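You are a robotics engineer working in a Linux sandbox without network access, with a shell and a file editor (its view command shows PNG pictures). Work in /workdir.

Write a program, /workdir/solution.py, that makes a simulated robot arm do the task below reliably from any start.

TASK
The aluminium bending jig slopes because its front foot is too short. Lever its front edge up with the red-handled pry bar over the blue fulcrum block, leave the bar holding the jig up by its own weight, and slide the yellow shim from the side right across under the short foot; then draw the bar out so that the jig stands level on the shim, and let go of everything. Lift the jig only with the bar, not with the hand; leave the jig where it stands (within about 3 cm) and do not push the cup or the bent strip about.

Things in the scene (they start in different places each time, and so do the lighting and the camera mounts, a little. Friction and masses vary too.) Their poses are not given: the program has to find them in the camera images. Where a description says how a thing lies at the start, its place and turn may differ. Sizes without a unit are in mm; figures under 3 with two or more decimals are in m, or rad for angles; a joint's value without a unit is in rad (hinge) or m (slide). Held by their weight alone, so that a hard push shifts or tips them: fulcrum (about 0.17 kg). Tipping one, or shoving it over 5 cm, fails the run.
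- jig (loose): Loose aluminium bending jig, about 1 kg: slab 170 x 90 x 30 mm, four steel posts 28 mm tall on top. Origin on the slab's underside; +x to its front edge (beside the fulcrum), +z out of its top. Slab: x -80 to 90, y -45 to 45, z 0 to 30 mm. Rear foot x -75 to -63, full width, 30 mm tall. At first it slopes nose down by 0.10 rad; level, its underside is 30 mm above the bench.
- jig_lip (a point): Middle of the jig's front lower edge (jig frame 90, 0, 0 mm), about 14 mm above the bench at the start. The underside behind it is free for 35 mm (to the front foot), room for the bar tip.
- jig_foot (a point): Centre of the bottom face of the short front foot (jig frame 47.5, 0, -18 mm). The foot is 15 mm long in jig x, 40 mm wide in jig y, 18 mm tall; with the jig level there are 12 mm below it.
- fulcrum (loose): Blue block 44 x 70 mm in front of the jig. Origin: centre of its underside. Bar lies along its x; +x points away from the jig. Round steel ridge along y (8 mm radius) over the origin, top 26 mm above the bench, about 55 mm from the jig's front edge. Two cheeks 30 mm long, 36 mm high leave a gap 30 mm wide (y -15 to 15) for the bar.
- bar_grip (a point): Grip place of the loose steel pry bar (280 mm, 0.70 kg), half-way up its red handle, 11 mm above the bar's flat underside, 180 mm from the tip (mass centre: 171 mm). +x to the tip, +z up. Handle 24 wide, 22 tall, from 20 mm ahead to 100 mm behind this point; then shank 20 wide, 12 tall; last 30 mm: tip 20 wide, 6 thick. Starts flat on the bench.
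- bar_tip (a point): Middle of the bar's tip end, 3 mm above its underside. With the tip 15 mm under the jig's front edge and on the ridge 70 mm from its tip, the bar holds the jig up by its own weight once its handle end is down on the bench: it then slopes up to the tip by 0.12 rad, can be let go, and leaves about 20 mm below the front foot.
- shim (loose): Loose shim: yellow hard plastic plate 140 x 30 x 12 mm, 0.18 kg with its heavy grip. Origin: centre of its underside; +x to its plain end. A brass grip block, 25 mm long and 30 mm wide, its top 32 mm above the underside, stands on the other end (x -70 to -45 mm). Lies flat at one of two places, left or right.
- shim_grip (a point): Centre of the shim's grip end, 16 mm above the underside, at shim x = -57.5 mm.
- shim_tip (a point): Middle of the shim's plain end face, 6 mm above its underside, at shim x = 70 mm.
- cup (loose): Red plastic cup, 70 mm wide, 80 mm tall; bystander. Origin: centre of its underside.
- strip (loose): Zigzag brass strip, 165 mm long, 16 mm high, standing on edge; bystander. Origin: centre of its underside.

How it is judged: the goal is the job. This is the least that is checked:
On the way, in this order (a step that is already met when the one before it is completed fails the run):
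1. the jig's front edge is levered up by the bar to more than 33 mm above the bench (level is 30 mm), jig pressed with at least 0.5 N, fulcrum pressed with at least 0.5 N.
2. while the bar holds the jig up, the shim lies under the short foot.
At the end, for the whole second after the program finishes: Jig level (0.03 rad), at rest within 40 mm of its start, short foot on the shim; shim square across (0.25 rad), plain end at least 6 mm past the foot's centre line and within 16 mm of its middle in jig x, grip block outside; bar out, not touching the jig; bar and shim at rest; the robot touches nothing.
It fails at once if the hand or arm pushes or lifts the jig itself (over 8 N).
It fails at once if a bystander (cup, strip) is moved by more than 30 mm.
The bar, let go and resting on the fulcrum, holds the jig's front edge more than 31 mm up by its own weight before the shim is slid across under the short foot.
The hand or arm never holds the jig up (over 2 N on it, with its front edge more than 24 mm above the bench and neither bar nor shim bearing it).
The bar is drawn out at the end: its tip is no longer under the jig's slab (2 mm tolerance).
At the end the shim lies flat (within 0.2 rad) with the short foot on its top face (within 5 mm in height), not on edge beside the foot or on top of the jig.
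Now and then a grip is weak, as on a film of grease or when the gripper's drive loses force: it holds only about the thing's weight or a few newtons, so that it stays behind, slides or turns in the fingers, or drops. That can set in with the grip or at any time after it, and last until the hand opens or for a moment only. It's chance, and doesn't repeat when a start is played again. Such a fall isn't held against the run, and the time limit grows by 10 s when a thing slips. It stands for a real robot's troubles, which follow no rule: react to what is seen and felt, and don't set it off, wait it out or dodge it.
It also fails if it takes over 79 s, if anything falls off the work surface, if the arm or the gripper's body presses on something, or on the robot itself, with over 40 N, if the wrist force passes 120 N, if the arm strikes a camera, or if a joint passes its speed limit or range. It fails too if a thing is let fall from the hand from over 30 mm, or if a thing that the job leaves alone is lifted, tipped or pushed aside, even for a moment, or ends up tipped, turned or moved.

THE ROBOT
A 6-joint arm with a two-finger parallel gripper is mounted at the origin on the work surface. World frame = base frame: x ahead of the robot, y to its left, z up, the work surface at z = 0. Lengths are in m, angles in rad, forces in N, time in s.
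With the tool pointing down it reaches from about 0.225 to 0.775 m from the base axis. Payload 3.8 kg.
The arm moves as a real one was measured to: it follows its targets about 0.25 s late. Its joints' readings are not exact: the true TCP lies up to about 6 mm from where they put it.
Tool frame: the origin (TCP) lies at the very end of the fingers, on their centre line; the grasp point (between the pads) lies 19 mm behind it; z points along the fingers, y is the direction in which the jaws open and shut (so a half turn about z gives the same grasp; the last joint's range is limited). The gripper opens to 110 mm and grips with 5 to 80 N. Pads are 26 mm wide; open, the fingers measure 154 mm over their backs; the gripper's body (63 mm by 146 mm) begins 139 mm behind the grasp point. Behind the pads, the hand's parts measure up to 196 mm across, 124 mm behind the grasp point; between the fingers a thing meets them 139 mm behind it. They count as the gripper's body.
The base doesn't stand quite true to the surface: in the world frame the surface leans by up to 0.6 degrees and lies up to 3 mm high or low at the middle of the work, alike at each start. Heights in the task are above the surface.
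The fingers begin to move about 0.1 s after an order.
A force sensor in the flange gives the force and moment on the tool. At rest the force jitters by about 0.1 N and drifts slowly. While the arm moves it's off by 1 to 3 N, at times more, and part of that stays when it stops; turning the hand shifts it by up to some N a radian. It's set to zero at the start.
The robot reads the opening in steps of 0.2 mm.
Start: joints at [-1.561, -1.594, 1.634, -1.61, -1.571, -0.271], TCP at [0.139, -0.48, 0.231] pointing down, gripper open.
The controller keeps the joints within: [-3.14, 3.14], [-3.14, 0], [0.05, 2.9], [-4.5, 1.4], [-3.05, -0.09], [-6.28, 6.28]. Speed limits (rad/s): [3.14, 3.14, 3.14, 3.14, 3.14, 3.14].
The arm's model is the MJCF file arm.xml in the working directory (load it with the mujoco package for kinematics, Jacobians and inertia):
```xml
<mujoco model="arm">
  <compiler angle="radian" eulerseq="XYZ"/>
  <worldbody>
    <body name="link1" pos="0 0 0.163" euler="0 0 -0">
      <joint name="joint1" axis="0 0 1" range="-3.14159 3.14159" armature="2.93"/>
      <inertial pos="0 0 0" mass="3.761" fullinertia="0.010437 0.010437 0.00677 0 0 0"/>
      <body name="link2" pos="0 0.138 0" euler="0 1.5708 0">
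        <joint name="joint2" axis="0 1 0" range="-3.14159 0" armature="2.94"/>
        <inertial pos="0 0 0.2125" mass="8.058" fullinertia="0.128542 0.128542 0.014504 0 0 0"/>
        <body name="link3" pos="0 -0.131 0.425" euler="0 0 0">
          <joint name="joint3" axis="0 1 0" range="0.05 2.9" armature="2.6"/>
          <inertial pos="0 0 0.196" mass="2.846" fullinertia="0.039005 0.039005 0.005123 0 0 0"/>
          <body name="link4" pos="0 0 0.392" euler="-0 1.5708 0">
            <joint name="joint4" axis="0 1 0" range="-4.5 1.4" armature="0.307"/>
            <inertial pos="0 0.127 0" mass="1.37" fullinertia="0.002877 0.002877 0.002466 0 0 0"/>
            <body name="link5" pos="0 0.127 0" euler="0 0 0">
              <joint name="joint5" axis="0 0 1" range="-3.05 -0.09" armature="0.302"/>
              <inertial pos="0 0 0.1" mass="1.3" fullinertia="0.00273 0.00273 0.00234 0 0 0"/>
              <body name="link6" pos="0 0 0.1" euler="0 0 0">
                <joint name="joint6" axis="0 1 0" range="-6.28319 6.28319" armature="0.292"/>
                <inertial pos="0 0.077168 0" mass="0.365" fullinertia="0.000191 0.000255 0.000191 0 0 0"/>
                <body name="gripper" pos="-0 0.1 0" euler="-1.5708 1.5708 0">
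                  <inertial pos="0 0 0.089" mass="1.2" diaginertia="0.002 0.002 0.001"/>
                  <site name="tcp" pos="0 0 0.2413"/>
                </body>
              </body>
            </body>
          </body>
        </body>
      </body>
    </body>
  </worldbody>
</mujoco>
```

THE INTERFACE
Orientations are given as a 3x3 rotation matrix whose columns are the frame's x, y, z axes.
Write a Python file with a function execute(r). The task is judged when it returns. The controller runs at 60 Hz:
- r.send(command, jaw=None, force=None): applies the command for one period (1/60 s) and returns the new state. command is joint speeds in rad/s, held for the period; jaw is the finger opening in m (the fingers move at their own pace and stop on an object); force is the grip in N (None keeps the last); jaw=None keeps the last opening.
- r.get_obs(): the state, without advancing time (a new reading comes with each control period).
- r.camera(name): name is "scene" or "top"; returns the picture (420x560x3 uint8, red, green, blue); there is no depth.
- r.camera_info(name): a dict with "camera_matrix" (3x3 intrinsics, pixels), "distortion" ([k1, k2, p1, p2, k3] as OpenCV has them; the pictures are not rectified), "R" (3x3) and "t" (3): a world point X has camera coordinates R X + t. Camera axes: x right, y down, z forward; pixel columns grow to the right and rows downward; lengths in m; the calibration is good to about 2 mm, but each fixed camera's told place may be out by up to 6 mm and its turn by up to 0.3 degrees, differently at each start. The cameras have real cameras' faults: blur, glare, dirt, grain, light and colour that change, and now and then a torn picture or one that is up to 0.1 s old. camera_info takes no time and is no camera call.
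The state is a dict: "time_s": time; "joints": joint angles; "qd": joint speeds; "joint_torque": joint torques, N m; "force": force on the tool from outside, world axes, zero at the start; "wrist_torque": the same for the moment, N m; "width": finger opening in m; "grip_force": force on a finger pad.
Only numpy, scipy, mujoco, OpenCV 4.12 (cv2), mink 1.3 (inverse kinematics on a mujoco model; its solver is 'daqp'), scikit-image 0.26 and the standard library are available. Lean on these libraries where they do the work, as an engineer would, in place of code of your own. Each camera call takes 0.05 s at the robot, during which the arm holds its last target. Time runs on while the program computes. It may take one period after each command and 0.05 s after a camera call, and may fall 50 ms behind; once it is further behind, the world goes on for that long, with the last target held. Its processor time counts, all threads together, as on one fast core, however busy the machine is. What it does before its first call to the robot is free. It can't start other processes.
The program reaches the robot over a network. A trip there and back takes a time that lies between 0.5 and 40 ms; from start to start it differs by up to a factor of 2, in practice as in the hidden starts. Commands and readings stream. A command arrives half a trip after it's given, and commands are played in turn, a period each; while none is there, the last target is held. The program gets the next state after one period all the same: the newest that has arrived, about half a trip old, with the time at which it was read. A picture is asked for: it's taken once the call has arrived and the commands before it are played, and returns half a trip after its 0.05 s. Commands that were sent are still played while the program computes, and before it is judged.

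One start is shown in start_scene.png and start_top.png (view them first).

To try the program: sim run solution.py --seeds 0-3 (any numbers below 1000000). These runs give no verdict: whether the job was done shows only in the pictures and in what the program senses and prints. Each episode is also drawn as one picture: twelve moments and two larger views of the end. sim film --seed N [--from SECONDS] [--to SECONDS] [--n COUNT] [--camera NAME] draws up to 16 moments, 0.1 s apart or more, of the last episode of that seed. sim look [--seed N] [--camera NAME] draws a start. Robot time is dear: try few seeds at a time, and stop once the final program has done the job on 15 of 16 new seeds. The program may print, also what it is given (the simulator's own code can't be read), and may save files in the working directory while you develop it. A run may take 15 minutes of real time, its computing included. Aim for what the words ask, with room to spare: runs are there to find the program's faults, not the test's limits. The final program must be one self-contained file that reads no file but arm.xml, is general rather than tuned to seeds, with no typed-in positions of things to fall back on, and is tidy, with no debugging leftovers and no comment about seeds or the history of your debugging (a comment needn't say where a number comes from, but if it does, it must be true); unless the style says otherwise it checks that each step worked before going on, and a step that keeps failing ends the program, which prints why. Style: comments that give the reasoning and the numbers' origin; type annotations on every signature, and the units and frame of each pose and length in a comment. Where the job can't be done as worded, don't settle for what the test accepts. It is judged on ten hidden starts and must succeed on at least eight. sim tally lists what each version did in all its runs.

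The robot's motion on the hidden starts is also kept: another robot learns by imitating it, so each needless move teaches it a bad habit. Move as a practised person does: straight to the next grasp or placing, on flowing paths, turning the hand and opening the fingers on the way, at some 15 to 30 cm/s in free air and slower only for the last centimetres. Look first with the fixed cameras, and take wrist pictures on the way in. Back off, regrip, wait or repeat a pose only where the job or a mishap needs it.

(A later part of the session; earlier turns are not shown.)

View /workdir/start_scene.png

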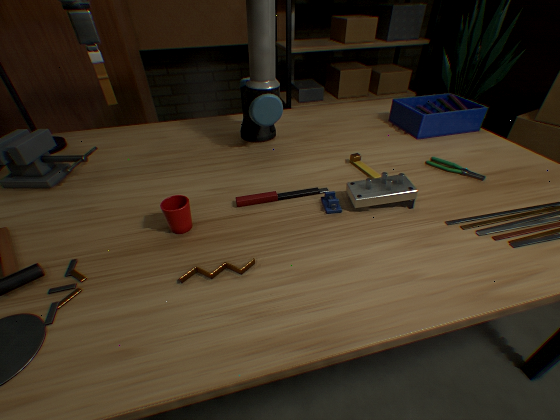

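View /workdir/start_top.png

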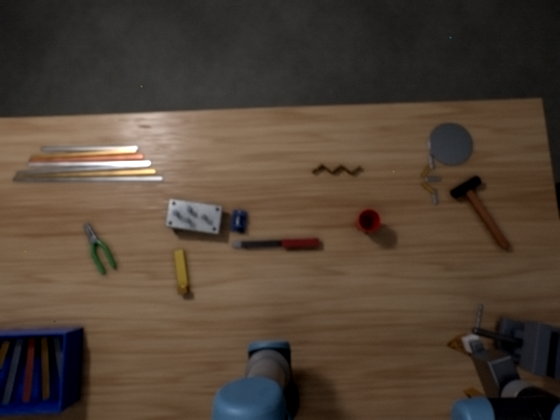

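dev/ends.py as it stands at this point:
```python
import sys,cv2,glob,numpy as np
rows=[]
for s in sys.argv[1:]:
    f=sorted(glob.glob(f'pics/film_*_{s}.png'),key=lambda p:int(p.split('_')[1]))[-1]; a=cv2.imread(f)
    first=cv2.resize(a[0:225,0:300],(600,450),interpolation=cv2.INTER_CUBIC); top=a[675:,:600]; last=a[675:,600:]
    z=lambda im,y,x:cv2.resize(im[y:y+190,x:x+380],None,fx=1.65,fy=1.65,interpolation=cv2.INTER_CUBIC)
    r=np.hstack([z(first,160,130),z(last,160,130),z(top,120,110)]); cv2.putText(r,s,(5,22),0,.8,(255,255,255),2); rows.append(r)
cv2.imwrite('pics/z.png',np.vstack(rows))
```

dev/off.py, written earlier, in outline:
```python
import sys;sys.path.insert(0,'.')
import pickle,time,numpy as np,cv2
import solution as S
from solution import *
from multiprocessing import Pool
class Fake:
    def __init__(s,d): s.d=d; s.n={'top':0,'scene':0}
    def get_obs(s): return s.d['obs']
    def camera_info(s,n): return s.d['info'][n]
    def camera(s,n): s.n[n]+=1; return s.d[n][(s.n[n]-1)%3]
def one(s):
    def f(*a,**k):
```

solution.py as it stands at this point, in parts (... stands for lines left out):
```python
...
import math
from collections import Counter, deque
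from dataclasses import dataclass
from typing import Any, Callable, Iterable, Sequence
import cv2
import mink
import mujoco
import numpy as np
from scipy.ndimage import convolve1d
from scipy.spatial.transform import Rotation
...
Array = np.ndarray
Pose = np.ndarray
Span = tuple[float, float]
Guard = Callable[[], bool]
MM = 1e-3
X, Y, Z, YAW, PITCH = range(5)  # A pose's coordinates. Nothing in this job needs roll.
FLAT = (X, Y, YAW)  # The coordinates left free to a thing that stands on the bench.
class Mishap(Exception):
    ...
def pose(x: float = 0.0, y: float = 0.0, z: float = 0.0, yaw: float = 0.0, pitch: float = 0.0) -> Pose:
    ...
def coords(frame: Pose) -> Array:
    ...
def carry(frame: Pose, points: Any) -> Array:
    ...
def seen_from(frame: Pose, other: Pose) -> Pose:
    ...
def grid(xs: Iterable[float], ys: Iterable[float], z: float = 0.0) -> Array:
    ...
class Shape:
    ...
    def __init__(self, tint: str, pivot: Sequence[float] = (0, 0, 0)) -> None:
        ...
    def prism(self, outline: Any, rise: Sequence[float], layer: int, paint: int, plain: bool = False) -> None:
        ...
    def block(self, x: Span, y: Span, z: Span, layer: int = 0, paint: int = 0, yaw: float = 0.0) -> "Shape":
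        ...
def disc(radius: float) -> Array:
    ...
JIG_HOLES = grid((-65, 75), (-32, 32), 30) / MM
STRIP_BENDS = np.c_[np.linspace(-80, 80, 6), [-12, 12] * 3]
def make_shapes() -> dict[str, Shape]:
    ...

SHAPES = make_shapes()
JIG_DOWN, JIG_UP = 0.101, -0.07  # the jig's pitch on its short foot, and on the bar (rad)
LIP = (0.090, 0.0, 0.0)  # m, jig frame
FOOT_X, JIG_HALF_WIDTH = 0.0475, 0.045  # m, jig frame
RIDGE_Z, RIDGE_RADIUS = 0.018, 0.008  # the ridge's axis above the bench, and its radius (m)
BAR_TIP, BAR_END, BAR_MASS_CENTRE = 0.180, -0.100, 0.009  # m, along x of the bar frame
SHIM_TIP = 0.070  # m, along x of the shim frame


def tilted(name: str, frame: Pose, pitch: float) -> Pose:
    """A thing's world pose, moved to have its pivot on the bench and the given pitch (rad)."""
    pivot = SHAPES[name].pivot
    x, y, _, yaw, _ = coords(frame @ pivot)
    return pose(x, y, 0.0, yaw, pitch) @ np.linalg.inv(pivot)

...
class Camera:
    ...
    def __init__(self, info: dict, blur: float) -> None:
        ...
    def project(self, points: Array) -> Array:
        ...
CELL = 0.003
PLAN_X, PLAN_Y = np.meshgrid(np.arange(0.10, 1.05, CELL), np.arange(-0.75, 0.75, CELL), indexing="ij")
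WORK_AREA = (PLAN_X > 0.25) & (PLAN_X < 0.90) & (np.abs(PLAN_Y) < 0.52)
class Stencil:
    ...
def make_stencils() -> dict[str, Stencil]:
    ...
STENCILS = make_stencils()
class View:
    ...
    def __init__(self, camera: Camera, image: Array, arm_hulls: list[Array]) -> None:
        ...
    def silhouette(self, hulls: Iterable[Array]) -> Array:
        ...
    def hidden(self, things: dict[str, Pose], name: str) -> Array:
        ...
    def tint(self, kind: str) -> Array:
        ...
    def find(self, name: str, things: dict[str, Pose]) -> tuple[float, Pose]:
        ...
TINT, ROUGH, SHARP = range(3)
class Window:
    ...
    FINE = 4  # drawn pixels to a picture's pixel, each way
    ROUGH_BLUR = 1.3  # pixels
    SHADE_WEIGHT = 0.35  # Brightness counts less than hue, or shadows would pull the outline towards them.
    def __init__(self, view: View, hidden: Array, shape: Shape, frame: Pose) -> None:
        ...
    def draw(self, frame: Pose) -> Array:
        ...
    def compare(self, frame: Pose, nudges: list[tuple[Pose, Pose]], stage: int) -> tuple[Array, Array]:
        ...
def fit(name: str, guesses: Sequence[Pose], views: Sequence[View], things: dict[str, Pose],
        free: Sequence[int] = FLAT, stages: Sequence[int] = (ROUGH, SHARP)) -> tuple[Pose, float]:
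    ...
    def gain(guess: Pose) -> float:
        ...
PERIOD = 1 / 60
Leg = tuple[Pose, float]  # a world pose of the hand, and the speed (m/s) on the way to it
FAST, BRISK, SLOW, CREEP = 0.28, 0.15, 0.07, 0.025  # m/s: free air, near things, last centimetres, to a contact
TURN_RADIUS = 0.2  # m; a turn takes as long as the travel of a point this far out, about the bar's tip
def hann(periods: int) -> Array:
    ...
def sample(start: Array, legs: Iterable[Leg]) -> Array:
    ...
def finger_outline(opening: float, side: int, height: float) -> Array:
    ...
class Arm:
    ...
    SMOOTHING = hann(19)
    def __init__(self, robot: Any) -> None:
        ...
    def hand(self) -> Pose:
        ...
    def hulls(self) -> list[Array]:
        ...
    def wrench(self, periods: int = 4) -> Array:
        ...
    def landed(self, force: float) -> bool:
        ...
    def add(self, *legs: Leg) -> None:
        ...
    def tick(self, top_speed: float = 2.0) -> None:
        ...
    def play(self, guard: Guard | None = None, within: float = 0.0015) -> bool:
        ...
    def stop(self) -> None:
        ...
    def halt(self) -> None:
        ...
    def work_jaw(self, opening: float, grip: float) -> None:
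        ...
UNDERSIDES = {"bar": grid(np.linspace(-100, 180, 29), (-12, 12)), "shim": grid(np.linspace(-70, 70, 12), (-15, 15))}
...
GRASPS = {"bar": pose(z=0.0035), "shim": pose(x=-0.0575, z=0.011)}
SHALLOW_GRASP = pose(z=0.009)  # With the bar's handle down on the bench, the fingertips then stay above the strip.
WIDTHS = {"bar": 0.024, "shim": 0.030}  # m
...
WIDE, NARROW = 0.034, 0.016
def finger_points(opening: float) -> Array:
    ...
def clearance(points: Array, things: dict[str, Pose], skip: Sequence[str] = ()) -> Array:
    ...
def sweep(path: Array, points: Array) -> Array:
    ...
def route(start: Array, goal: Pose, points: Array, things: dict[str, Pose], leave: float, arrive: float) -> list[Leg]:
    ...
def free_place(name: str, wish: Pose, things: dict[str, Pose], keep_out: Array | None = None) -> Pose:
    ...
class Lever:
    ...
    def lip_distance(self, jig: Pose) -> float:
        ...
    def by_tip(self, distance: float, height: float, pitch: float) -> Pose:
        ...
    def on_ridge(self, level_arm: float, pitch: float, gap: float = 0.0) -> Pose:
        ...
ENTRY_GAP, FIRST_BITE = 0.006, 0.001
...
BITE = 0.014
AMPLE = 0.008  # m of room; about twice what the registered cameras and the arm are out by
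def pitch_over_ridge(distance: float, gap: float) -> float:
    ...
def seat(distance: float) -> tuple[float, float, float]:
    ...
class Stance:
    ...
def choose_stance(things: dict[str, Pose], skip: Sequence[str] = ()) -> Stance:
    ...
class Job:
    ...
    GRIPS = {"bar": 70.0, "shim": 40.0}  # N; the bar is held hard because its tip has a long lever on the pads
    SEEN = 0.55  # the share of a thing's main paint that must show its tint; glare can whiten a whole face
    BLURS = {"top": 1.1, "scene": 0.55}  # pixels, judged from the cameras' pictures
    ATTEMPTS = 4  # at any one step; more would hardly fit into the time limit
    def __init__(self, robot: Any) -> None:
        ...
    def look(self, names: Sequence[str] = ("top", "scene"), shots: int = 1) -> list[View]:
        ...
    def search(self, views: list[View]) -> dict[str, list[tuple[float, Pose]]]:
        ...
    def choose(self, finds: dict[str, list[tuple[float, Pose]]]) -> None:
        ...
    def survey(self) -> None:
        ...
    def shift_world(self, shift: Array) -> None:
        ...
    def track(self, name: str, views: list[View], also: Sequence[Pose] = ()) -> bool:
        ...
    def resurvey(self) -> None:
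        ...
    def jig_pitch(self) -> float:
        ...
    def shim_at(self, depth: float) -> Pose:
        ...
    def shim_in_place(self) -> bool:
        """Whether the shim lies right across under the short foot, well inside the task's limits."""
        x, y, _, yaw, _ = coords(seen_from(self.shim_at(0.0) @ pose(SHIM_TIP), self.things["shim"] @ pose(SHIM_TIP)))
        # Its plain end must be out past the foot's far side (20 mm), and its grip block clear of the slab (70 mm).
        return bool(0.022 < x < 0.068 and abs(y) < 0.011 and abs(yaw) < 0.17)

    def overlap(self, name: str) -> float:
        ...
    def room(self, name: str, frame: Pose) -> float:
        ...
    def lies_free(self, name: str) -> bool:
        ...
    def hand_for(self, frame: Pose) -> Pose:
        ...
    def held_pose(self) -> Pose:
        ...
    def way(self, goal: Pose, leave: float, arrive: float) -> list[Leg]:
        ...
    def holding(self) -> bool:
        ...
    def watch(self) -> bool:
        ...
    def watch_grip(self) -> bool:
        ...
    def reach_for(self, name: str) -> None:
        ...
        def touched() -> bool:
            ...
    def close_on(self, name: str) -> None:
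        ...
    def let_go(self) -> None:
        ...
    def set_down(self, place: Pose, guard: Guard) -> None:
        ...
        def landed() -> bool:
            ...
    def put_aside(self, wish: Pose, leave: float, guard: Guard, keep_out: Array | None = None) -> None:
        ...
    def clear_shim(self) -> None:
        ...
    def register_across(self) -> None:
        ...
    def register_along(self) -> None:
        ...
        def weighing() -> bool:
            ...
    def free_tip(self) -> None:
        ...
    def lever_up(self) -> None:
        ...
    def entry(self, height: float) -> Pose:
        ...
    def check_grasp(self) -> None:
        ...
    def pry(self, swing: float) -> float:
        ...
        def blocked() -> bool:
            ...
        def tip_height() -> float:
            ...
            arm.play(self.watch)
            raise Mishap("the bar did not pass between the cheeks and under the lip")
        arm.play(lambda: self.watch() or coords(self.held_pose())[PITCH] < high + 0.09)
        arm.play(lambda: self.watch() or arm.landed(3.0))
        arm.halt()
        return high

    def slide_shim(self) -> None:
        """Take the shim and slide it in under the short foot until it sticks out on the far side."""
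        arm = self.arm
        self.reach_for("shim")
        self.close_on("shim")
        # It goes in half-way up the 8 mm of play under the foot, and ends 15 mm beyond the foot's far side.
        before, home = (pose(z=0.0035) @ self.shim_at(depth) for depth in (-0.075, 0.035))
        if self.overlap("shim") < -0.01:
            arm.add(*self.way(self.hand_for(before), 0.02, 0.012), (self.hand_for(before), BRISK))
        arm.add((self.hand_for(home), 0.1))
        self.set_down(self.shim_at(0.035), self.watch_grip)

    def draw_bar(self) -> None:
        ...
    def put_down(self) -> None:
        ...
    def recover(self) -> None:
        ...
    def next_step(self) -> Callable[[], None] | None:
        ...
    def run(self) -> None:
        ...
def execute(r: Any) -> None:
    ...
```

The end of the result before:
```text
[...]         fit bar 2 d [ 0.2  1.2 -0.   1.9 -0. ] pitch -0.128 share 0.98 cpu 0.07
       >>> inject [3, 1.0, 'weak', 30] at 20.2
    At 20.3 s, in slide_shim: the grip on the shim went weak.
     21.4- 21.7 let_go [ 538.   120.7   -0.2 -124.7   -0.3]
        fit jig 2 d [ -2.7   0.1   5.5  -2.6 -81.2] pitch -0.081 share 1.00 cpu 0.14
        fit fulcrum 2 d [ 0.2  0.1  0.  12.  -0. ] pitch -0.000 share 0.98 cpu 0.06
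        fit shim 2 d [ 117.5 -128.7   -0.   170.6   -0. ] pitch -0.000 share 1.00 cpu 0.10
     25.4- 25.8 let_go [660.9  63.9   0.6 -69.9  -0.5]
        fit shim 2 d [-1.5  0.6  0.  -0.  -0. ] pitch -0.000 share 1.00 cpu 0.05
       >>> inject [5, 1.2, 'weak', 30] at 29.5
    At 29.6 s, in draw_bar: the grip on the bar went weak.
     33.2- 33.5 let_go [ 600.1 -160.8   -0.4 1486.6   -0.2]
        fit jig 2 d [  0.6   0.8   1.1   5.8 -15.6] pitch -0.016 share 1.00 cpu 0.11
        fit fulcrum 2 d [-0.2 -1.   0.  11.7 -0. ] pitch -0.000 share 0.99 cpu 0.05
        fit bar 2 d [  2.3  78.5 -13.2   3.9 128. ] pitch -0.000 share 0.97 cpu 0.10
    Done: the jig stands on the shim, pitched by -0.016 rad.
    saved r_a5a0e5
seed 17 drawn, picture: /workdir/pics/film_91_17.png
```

```bash
cd /workdir && sim run solution.py --seeds 110-114 | grep -v "drawn\|printed"; sim tally | tail -1; python dev/ends.py 110 111 112 113 114
```

View /workdir/pics/z.png

```text
seed 110: ran (27.8 s, 1.07 s of it while the program computed)
  peaks (forces smoothed over 0.04 s; joint_speed as a share of its limit): {'wrist_N': 13.17, 'joint_speed': 0.54}
    Done: the jig stands on the shim, pitched by -0.012 rad.
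seed 111: ran (28.19 s, 1.05 s of it while the program computed)
  peaks (forces smoothed over 0.04 s; joint_speed as a share of its limit): {'wrist_N': 15.23, 'joint_speed': 0.55}
    Done: the jig stands on the shim, pitched by -0.019 rad.
seed 112: ran (29.6 s, 1.07 s of it while the program computed)
  peaks (forces smoothed over 0.04 s; joint_speed as a share of its limit): {'wrist_N': 14.82, 'joint_speed': 0.59}
    Done: the jig stands on the shim, pitched by 0.004 rad.
seed 113: ran (28.53 s, 1.01 s of it while the program computed)
  peaks (forces smoothed over 0.04 s; joint_speed as a share of its limit): {'wrist_N': 9.4, 'joint_speed': 0.53}
    Done: the jig stands on the shim, pitched by -0.009 rad.
seed 114: ran (28.53 s, 1.15 s of it while the program computed)
  peaks (forces smoothed over 0.04 s; joint_speed as a share of its limit): {'wrist_N': 10.23, 'joint_speed': 0.54}
    Done: the jig stands on the shim, pitched by -0.013 rad.
5 run
version 11, solution.py as it stands: 5 runs, on seeds 110-114; peak wrist force 15 N, highest fall 0 mm, largest shift of a thing to be left alone 16 mm
```

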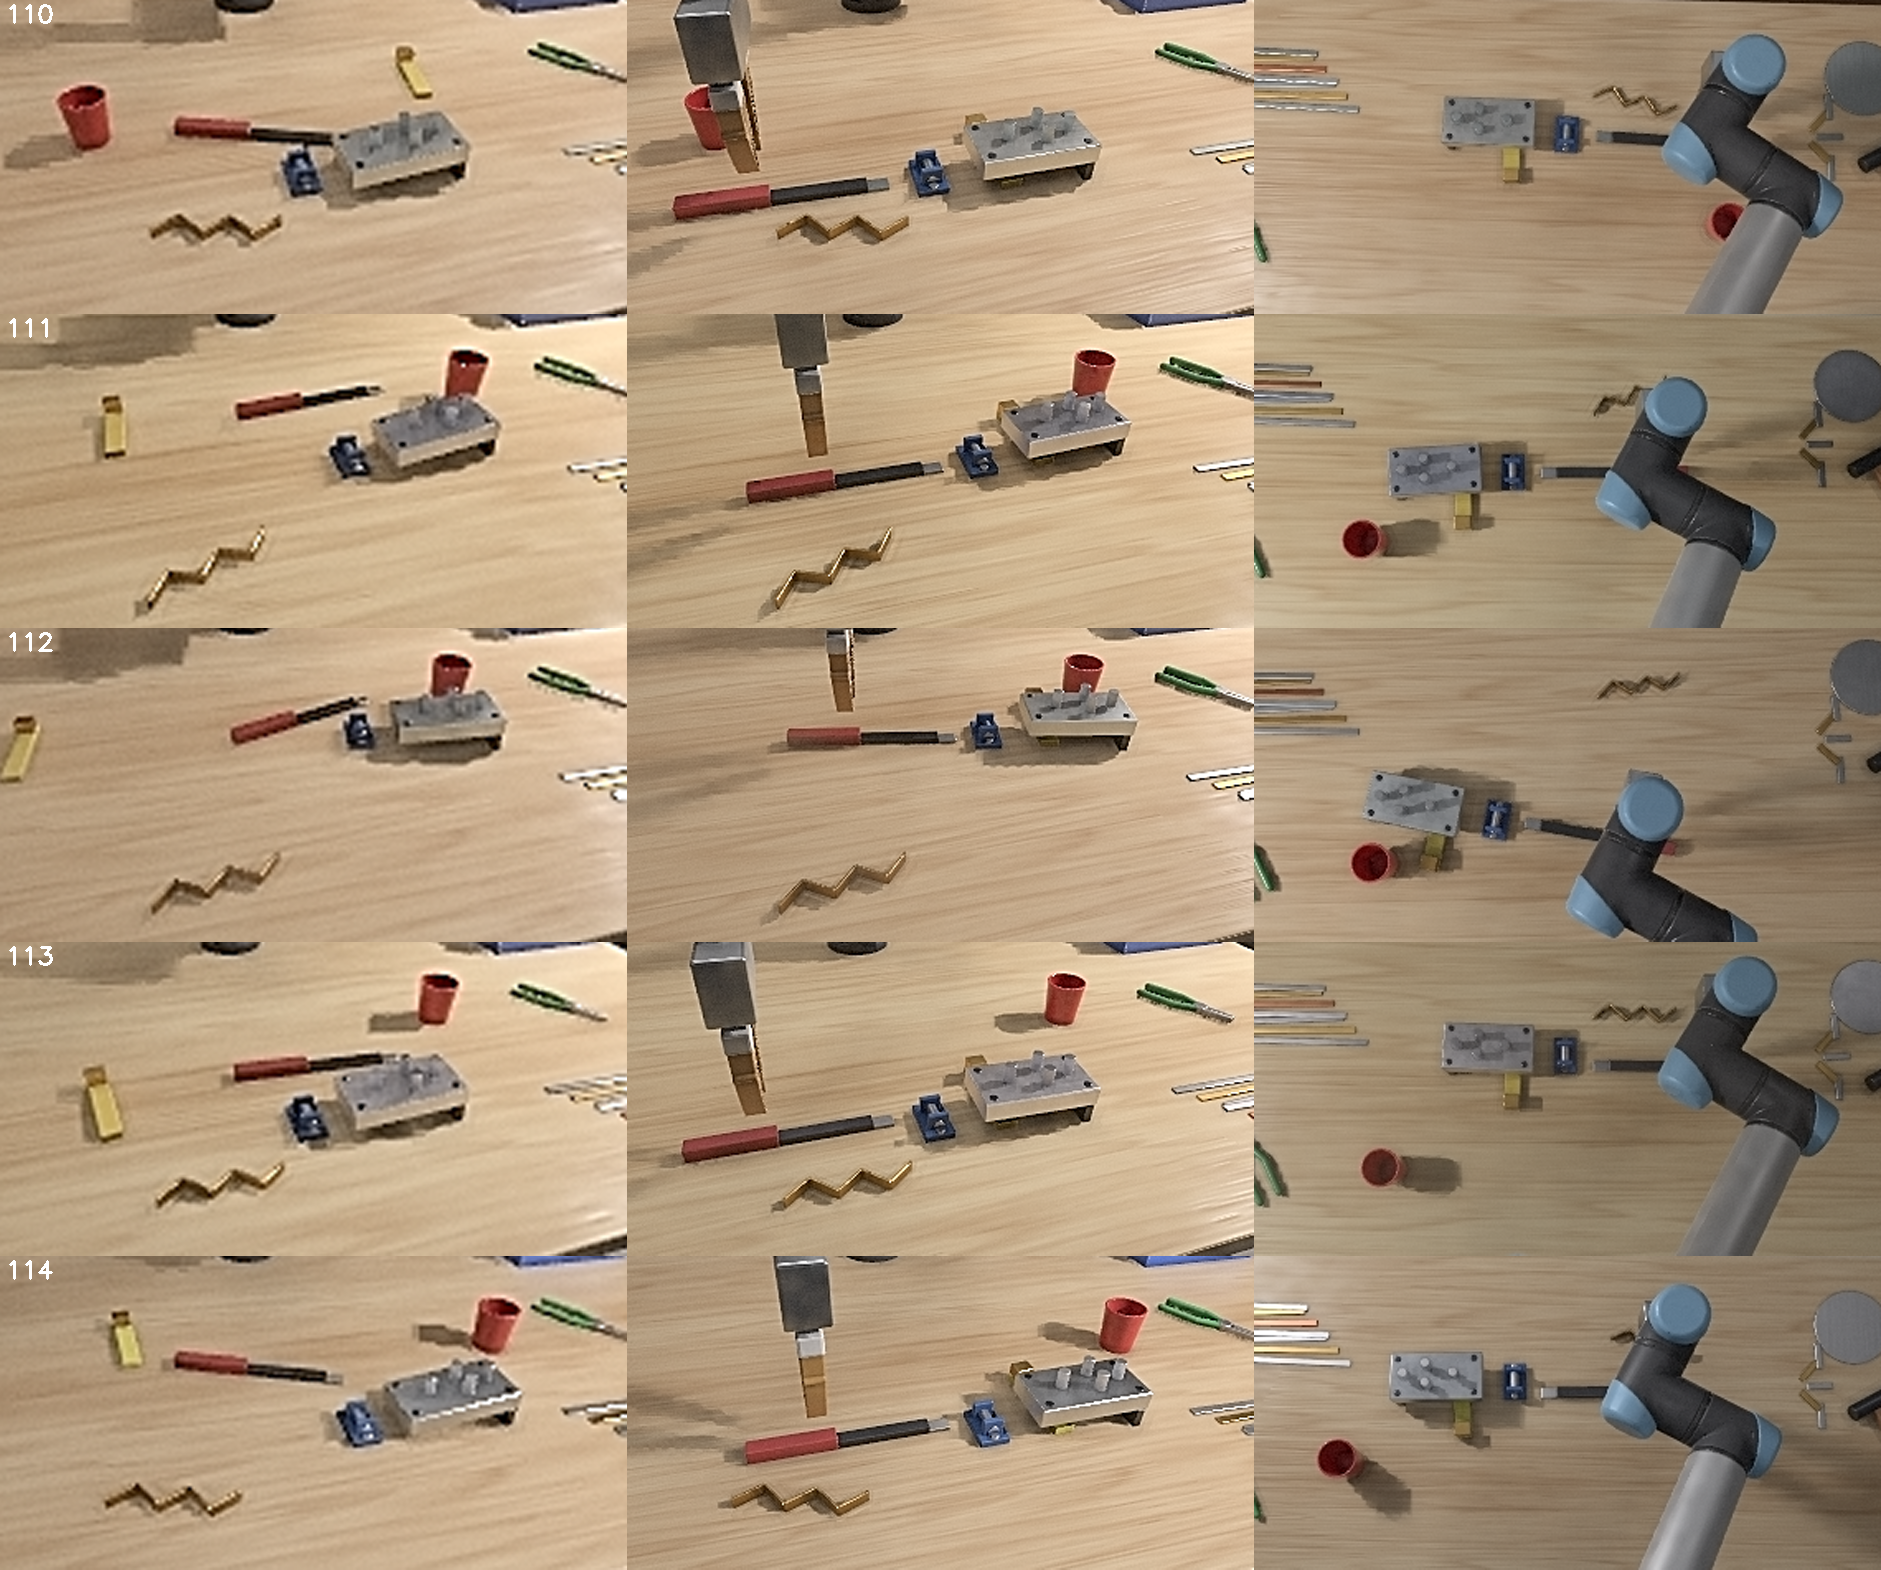

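```bash
cd /workdir && python - <<'E'
import sys;sys.path.insert(0,'.');sys.path.insert(0,'dev')
import pickle,numpy as np
from solution import *
from off import Fake
A=pickle.load(open('/tmp/things.pkl','rb'))
j=Job(Fake(pickle.load(open('data/s0.pkl','rb')))); o=[]
for s,T in enumerate(A):
    j.things=T
    P=np.array([carry(j.shim_at(d)@GRASPS['shim'],finger_points(.046)) for d in np.linspace(-.075,.035,8)])
    o.append((round(clearance(P,{'cup':T['cup']}).min()*1e3),s,(T['cup'][:2,3]*1e3).round(),(j.shim_at(0)[:2,3]*1e3).round()))
for x in sorted(o)[:6]: print(x)
C=np.array([T['cup'][:2,3] for T in A]); L=C[C[:,1]>0]; print(L.min(0),L.max(0))
E
sim run solution.py --seeds 115-120 | grep -v "drawn\|printed"; sim tally | tail -1; python dev/ends.py 115 116 117 118 119 120
```

View /workdir/pics/z.png

```text
(-12, 28, array([489., 328.]), array([583., 241.]))
(-8, 23, array([479., 308.]), array([567., 209.]))
(2, 13, array([459., 357.]), array([575., 240.]))
(38, 36, array([488., 314.]), array([607., 183.]))
(41, 27, array([523., 341.]), array([599., 194.]))
(44, 40, array([477., 288.]), array([506., 138.]))
[0.44586011 0.28786861] [0.5411989  0.38237644]
seed 115: ran (28.82 s, 1.09 s of it while the program computed)
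  peaks (forces smoothed over 0.04 s; joint_speed as a share of its limit): {'wrist_N': 10.48, 'joint_speed': 0.56}
    Done: the jig stands on the shim, pitched by -0.000 rad.
seed 116: ran (28.16 s, 1.26 s of it while the program computed)
  peaks (forces smoothed over 0.04 s; joint_speed as a share of its limit): {'wrist_N': 10.05, 'joint_speed': 0.57}
    Done: the jig stands on the shim, pitched by -0.010 rad.
seed 117: ran (27.82 s, 0.92 s of it while the program computed)
  peaks (forces smoothed over 0.04 s; joint_speed as a share of its limit): {'wrist_N': 18.32, 'joint_speed': 0.56}
    Done: the jig stands on the shim, pitched by -0.014 rad.
seed 118: ran (30.46 s, 1.54 s of it while the program computed)
  peaks (forces smoothed over 0.04 s; joint_speed as a share of its limit): {'wrist_N': 13.54, 'joint_speed': 0.56}
    At 4.8 s, in lever_up: the bar slipped out of the fingers.
    Done: the jig stands on the shim, pitched by -0.020 rad.
seed 119: ran (27.72 s, 0.97 s of it while the program computed)
  peaks (forces smoothed over 0.04 s; joint_speed as a share of its limit): {'wrist_N': 12.86, 'joint_speed': 0.57}
    Done: the jig stands on the shim, pitched by -0.002 rad.
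seed 120: ran (28.32 s, 1.06 s of it while the program computed)
  peaks (forces smoothed over 0.04 s; joint_speed as a share of its limit): {'wrist_N': 14.99, 'joint_speed': 0.57}
    Done: the jig stands on the shim, pitched by -0.001 rad.
6 run
version 11, solution.py as it stands: 11 runs, on seeds 110-120; peak wrist force 18 N, highest fall 0 mm, largest shift of a thing to be left alone 16 mm
```

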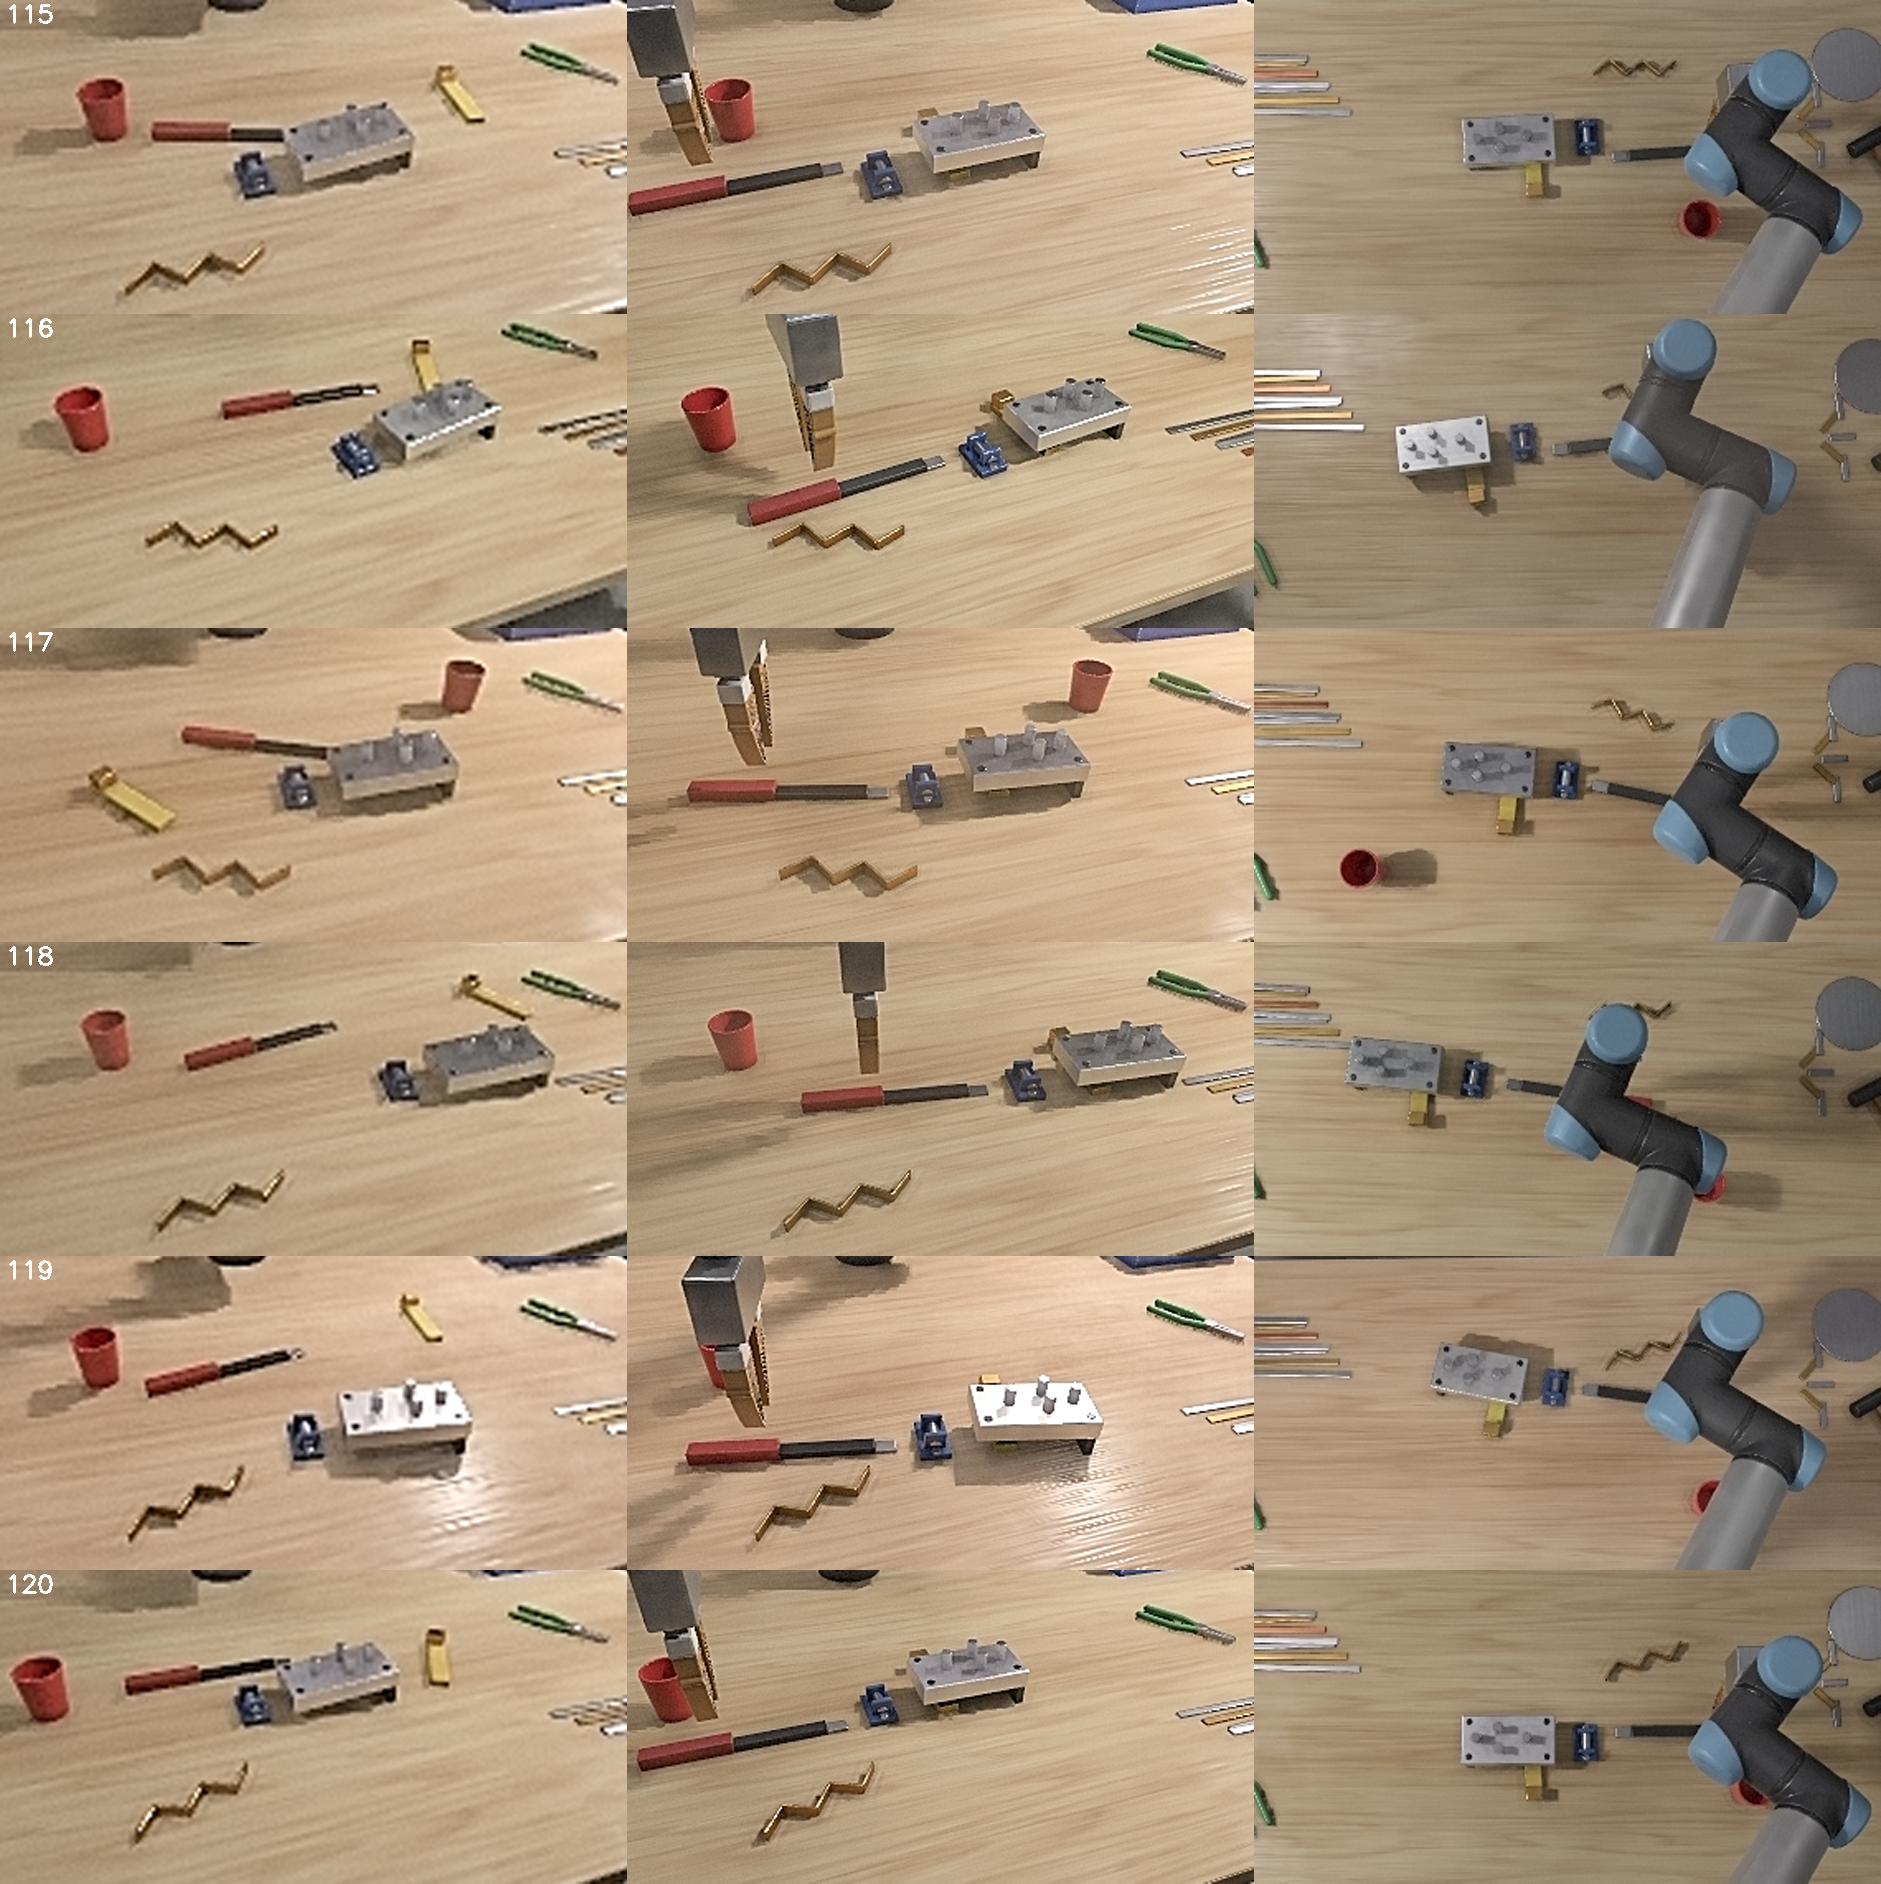

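```bash
cd /workdir && sim run dev/run.py --seeds 28 | grep -v "printed\|register_along\|check_grasp" | tee /tmp/o.txt; python - <<'E'
import re,pickle,cv2,numpy as np
tag=re.search(r'saved (\w+)',open('/tmp/o.txt').read()).group(1)
d=pickle.load(open(f'/workdir/data/{tag}.pkl','rb')); R=[]
for n,box in (('scene',np.s_[130:250,300:460]),('top',np.s_[190:310,130:290])):
    P=[p[3] for p in d['pics'] if p[0]==n]; c=lambda im:cv2.resize(im[box],None,fx=3.6,fy=3.6,interpolation=cv2.INTER_CUBIC)
    g=lambda im:(lambda x:(x*140/np.median(x)).clip(0,255).astype(np.uint8))(cv2.cvtColor(c(im),cv2.COLOR_RGB2GRAY).astype(float))
    R.append(np.hstack([c(P[0]),c(P[-1]),np.dstack([g(P[0]),g(P[-1]),g(P[-1])])]))
cv2.imwrite('/workdir/pics/z.png',np.vstack(R)[...,::-1])
E
```

View /workdir/pics/z.png

```text
seed 28: ran (32.62 s, 1.71 s of it while the program computed)
  peaks (forces smoothed over 0.04 s; joint_speed as a share of its limit): {'wrist_N': 12.43, 'joint_speed': 0.57}
      4.0-  4.3 close_on (0.02136, '[-0.1  0.   3.8  0.   0.2]')
        fit bar 2 d [ 0.2  1.9  0.  -0.  -0. ] pitch -0.000 share 0.95 cpu 0.10
    At 5.0 s, in lever_up: the bar slipped out of the fingers.
      5.0-  5.4 let_go [ 526.9 -158.2   15.4 1506.4   -0.9]
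        fit jig 2 d [  2.   -0.5  -7.9  -5.7 111.5] pitch 0.111 share 1.00 cpu 0.11
        fit fulcrum 2 d [ 0.   0.   0.  -3.3 -0. ] pitch -0.000 share 0.78 cpu 0.05
        fit bar 2 d [30.1  1.9  0.   2.5 -0. ] pitch -0.000 share 0.94 cpu 0.10
      7.2-  7.5 close_on (0.01944, '[-0.   0.   3.7  0.   0.1]')
        fit bar 2 d [ 0.3 -0.1  0.   0.  -0. ] pitch -0.000 share 0.94 cpu 0.08
        fit bar 1 d [-0.2  0.2  2.4 -0.   3.8] pitch 0.505 share 0.93 cpu 0.26
      9.4- 13.9 pry high -0.130 end [ 616.3   21.8   14.7 1372.1 -115.4] w 0.0194
     13.9- 14.2 let_go [ 616.3   21.8   14.7 1372.1 -115.4]
        fit jig 2 d [ -2.7   0.4   5.   -2.8 -73.1] pitch -0.073 share 1.00 cpu 0.13
        fit bar 2 d [ 1.4  2.3 -0.2  3.8 -0. ] pitch -0.130 share 0.97 cpu 0.06
     17.7- 18.0 close_on (0.027120000000000002, '[-57.5   0.   11.2   0.   -0.1]')
     22.6- 22.9 let_go [ 618.7  229.4    0.4 -144.9   -0.4]
        fit shim 2 d [-5.4 -1.1  0.  -0.  -0. ] pitch -0.000 share 1.00 cpu 0.06
     25.4- 25.8 close_on (0.01992, '[0.  0.  3.6 0.  0. ]')
     29.8- 30.1 let_go [ 594.8 -103.8   -0.4 1372.1   -0.1]
        fit jig 2 d [ 0.4  0.2 -0.5  3.5  7.7] pitch 0.008 share 1.00 cpu 0.16
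    Done: the jig stands on the shim, pitched by 0.008 rad.
    saved r_6e8305
seed 28 drawn, picture: /workdir/pics/film_103_28.png
1 run
```

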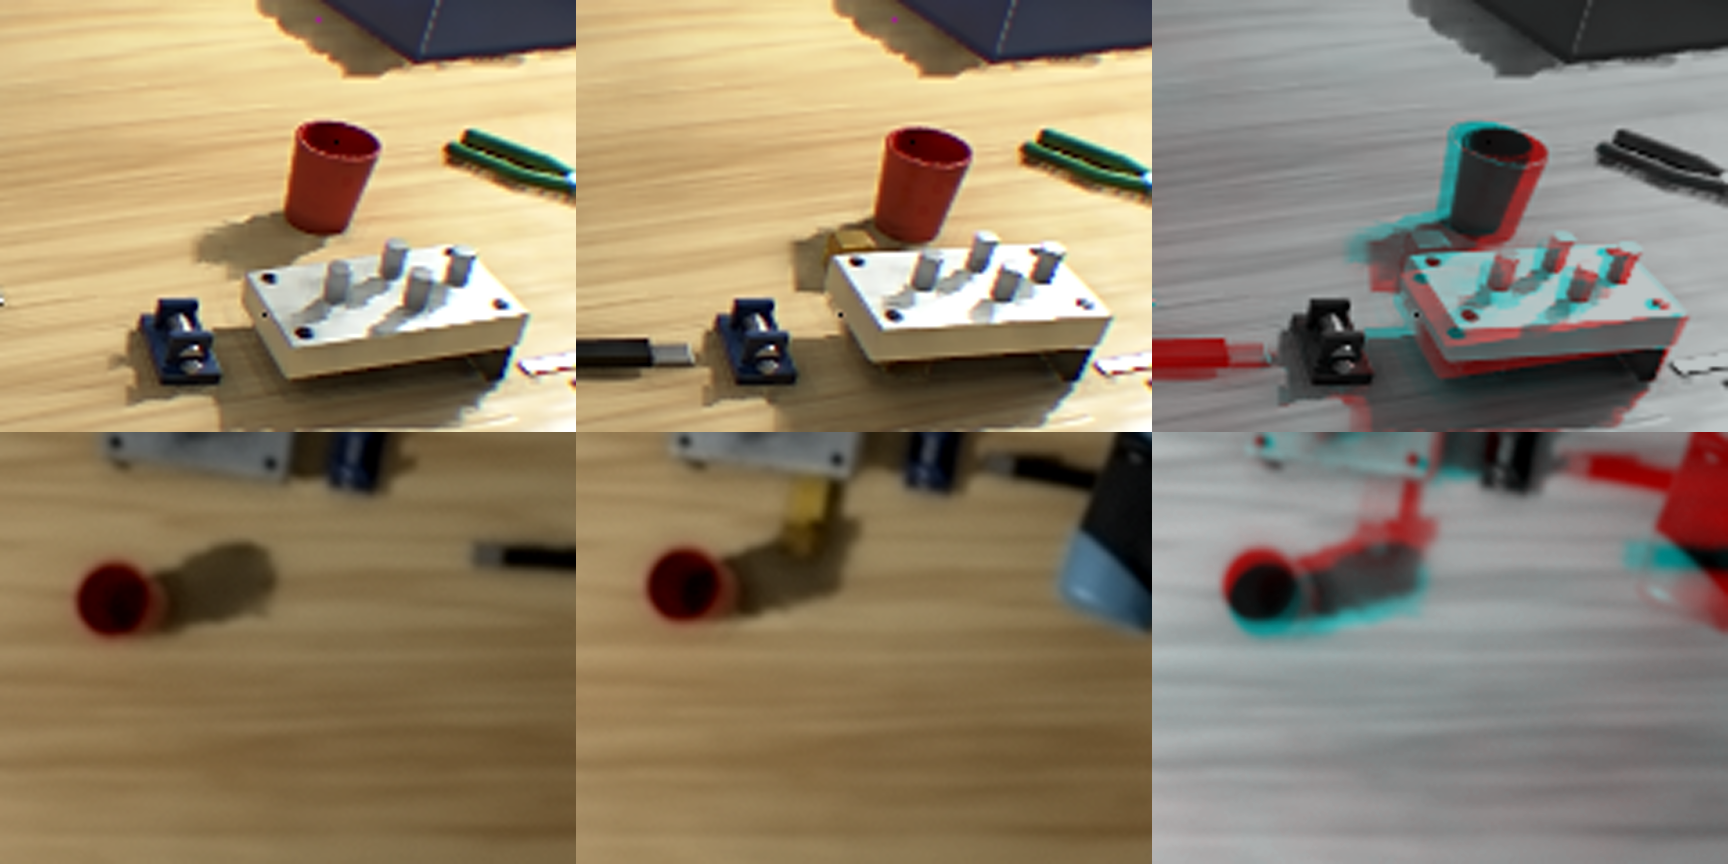

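```bash
cd /workdir && cp solution.py dev/sol_v3.py && python - <<'E'
s=open('solution.py').read()
def rep(a,b,n=1):
    global s
    assert s.count(a)==n,(s.count(a),a)
    s=s.replace(a,b)
rep('''    def slide_shim(self) -> None:
''','''    def shim_home(self) -> Pose:
        """The shim's world pose when it is right across, with its plain end 15 mm beyond the foot's far side.

        If the cup stands where the fingers would pass, the shim is turned about that end, as little as will do.
        """
        end = self.shim_at(0.035) @ pose(SHIM_TIP)
        skews = sorted(np.linspace(-0.16, 0.16, 9), key=abs)  # rad; up to here the foot still rests fully on it
        homes = [end @ pose(yaw=skew) @ pose(-SHIM_TIP) for skew in skews]
        fingers = carry(GRASPS["shim"], finger_points(WIDTHS["shim"] + NARROW))
        lane = np.vstack([fingers - (back, 0, 0) for back in np.linspace(0, SLIDE, 4)])
        rooms = clearance(np.array([carry(home, lane) for home in homes]), self.things, ["shim", "jig"])
        return homes[np.argmax(rooms.clip(None, AMPLE))]

    def slide_shim(self) -> None:
''')
rep('''        # It goes in half-way up the 8 mm of play under the foot, and ends 15 mm beyond the foot's far side.
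        before, home = (pose(z=0.0035) @ self.shim_at(depth) for depth in (-0.075, 0.035))
        if self.overlap("shim") < -0.01:
            arm.add(*self.way(self.hand_for(before), 0.02, 0.012), (self.hand_for(before), BRISK))
        arm.add((self.hand_for(home), 0.1))
        self.set_down(self.shim_at(0.035), self.watch_grip)
''','''        home = self.shim_home()
        # It goes in half-way up the 8 mm of play under the foot.
        outside, inside = (self.hand_for(home @ pose(x, 0, 0.0035)) for x in (-SLIDE, 0.0))
        if self.overlap("shim") < -0.01:
            arm.add(*self.way(outside, 0.02, 0.012), (outside, BRISK))
        arm.add((inside, 0.1))
        self.set_down(home, self.watch_grip)
''')
rep('''SHIM_TIP = 0.070  # m, along x of the shim frame
''','''SHIM_TIP = 0.070  # m, along x of the shim frame
SLIDE = 0.110  # m that the shim goes straight, from where its plain end is 30 mm outside the slab
''')
rep('abs(yaw) < 0.17)','abs(yaw) < 0.2)')
rep('''up to here the foot still rests fully on it''','''beyond that, the foot would overhang its edge''')
open('solution.py','w').write(s)
E
cat > dev/dry.py <<'E'
import sys;sys.path.insert(0,'dev');sys.path.insert(0,'.')
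import pickle,numpy as np,collections,io,contextlib
import solution as S
from solution import *
from multiprocessing import Pool
D=pickle.load(open('data/s0.pkl','rb')); A=pickle.load(open('/tmp/things.pkl','rb'))
class R:
    def __init__(s): s.q=np.array(D['obs']['joints']); s.c=s.q.copy(); s.h=collections.deque([s.q.copy()]*8,8); s.t=0; s.w=.11; s.g=0; s.job=None; s.rec=[]; s.stage=''
    def get_obs(s): return dict(time_s=s.t,joints=s.q.copy(),force=np.zeros(3),wrist_torque=np.zeros(3),width=s.w,grip_force=s.g)
    def camera_info(s,n): return D['info'][n]
    def send(s,c,jaw,force):
        s.c=s.c+c/60; s.h.append(s.c); s.q=s.q+(s.h[0]-s.q)/6.5; s.t+=1/60; j=s.job
        tw=jaw or WIDTHS[s.name]-.002; s.w+=np.clip(tw-s.w,-.004,.004); s.g=force*(jaw==0)
        if round(s.t*60)%3==0:
            H=j.arm.hand(); P=carry(H,finger_points(s.w))
            if j.held: P=np.vstack([P,carry(j.held_pose(),UNDERSIDES[j.held])])
            for n in ('cup','strip','shim','bar','jig','fulcrum'):
                if n==j.held or (n in(s.name,j.handled) and math.dist(H[:3,3],(j.things[n]@GRASPS[n])[:3,3])<.07): continue
                Q=P if n in('cup','strip','shim','bar') or (s.stage in('carry_bar','carry_shim') and (j.held!='shim' or n!='jig')) else P[:60]
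                s.rec.append((clearance(Q[None],{n:j.things[n]})[0],n,s.stage))
        return s.get_obs()
class J(Job):
    def survey(s): pass
    def look(s,*a,**k): return []
    def register_across(s): s.robot.stage='carry_bar'
    def register_along(s): pass
    def check_grasp(s): s.robot.stage='pry'
    def reach_for(s,n): s.robot.name=n; s.robot.stage='reach_'+n+str(s.jig_pitch()<0); super().reach_for(n); s.robot.stage='carry_shim' if n=='shim' else 'draw'
    def pry(s,w): o=super().pry(w); s.up=True; s.arm.add((pose(z=.005)@pose(*s.arm.end),SLOW)); s.arm.play(); return o
    def set_down(s,p,g): s.arm.add((s.hand_for(p),.02)); s.arm.play(); s.let_go()
    def track(s,n,v,a=()):
        if n=='jig': s.things[n]=tilted(n,s.things[n],0 if s.shim_in_place() else JIG_UP)
        return True
def layout(k):
    if k<48: return dict(A[k])
    g=np.random.default_rng(k)
    while 1:
        a,b,c,d=(A[i] for i in g.integers(48,size=4)); T=dict(jig=a['jig'],fulcrum=a['fulcrum'],bar=b['bar'],shim=c['shim'],cup=c['cup'],strip=d['strip'])
        if min(clearance(carry(T[n],SHAPES[n].corners)[None],T,[n])[0] for n in('cup','strip'))>.03 and min(clearance(carry(T[n],UNDERSIDES[n])[None],T,[n])[0] for n in('bar','shim'))>.022: return T
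def one(k):
    r=R(); j=J(r); r.job=j; j.things=layout(k); o=io.StringIO()
    with contextlib.redirect_stdout(o):
        try: j.run()
        except Exception as e: print('EXC',repr(e))
    m={}
    for c,n,st in r.rec: m[n,st]=min(m.get((n,st),1),c)
    return k,round(r.t,1),{f'{n}/{st}':round(c*1e3) for (n,st),c in m.items() if c<.005},o.getvalue().strip()[:150]
if __name__=='__main__':
    with Pool(4) as p: o=p.map(one,range(int(sys.argv[1])),4)
    for x in o:
        if x[2] or x[3]: print(*x)
    print(np.percentile([x[1] for x in o],[0,50,100]))
E
export OMP_NUM_THREADS=1 OPENBLAS_NUM_THREADS=1; time python dev/dry.py 300
```

```text
1 26.7 {'strip/draw': 4, 'strip/pry': 0, 'strip/reach_shimTrue': 3} 
28 25.7 {'shim/draw': 3} 
35 25.6 {'strip/draw': 4, 'strip/pry': -1, 'strip/reach_shimTrue': 5} 
45 24.0 {'strip/pry': 0, 'strip/reach_shimTrue': 4} 
69 25.6 {'jig/reach_barFalse': -5, 'jig/draw': -5, 'jig/carry_bar': 5} 
94 24.8 {'shim/draw': 4} 
110 25.4 {'shim/draw': 3, 'cup/carry_shim': -10, 'cup/reach_barTrue': -10} 
113 25.2 {'shim/draw': 4} 
127 25.2 {'fulcrum/reach_barFalse': -4, 'fulcrum/draw': -1} 
134 25.5 {'fulcrum/reach_barFalse': -1, 'fulcrum/draw': 5} 
157 25.1 {'strip/draw': 2, 'strip/pry': -2} 
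177 24.4 {'fulcrum/reach_barFalse': 0, 'fulcrum/draw': 1} 
194 25.6 {'strip/draw': 4, 'strip/pry': 0, 'strip/reach_shimTrue': 2} 
214 25.3 {'fulcrum/reach_barFalse': -4, 'fulcrum/draw': -3} 
229 25.2 {'strip/pry': 4} 
242 27.0 {'strip/draw': 4, 'strip/pry': -1, 'strip/reach_shimTrue': 3} 
248 25.0 {'strip/pry': 3} 
253 24.8 {'shim/draw': 3} 
269 25.5 {'jig/reach_barFalse': 3} 
287 25.1 {'shim/draw': 4} 
[22.9 25.  29.6]

real	1m16.209s
user	4m56.146s
sys	0m0.347s
```

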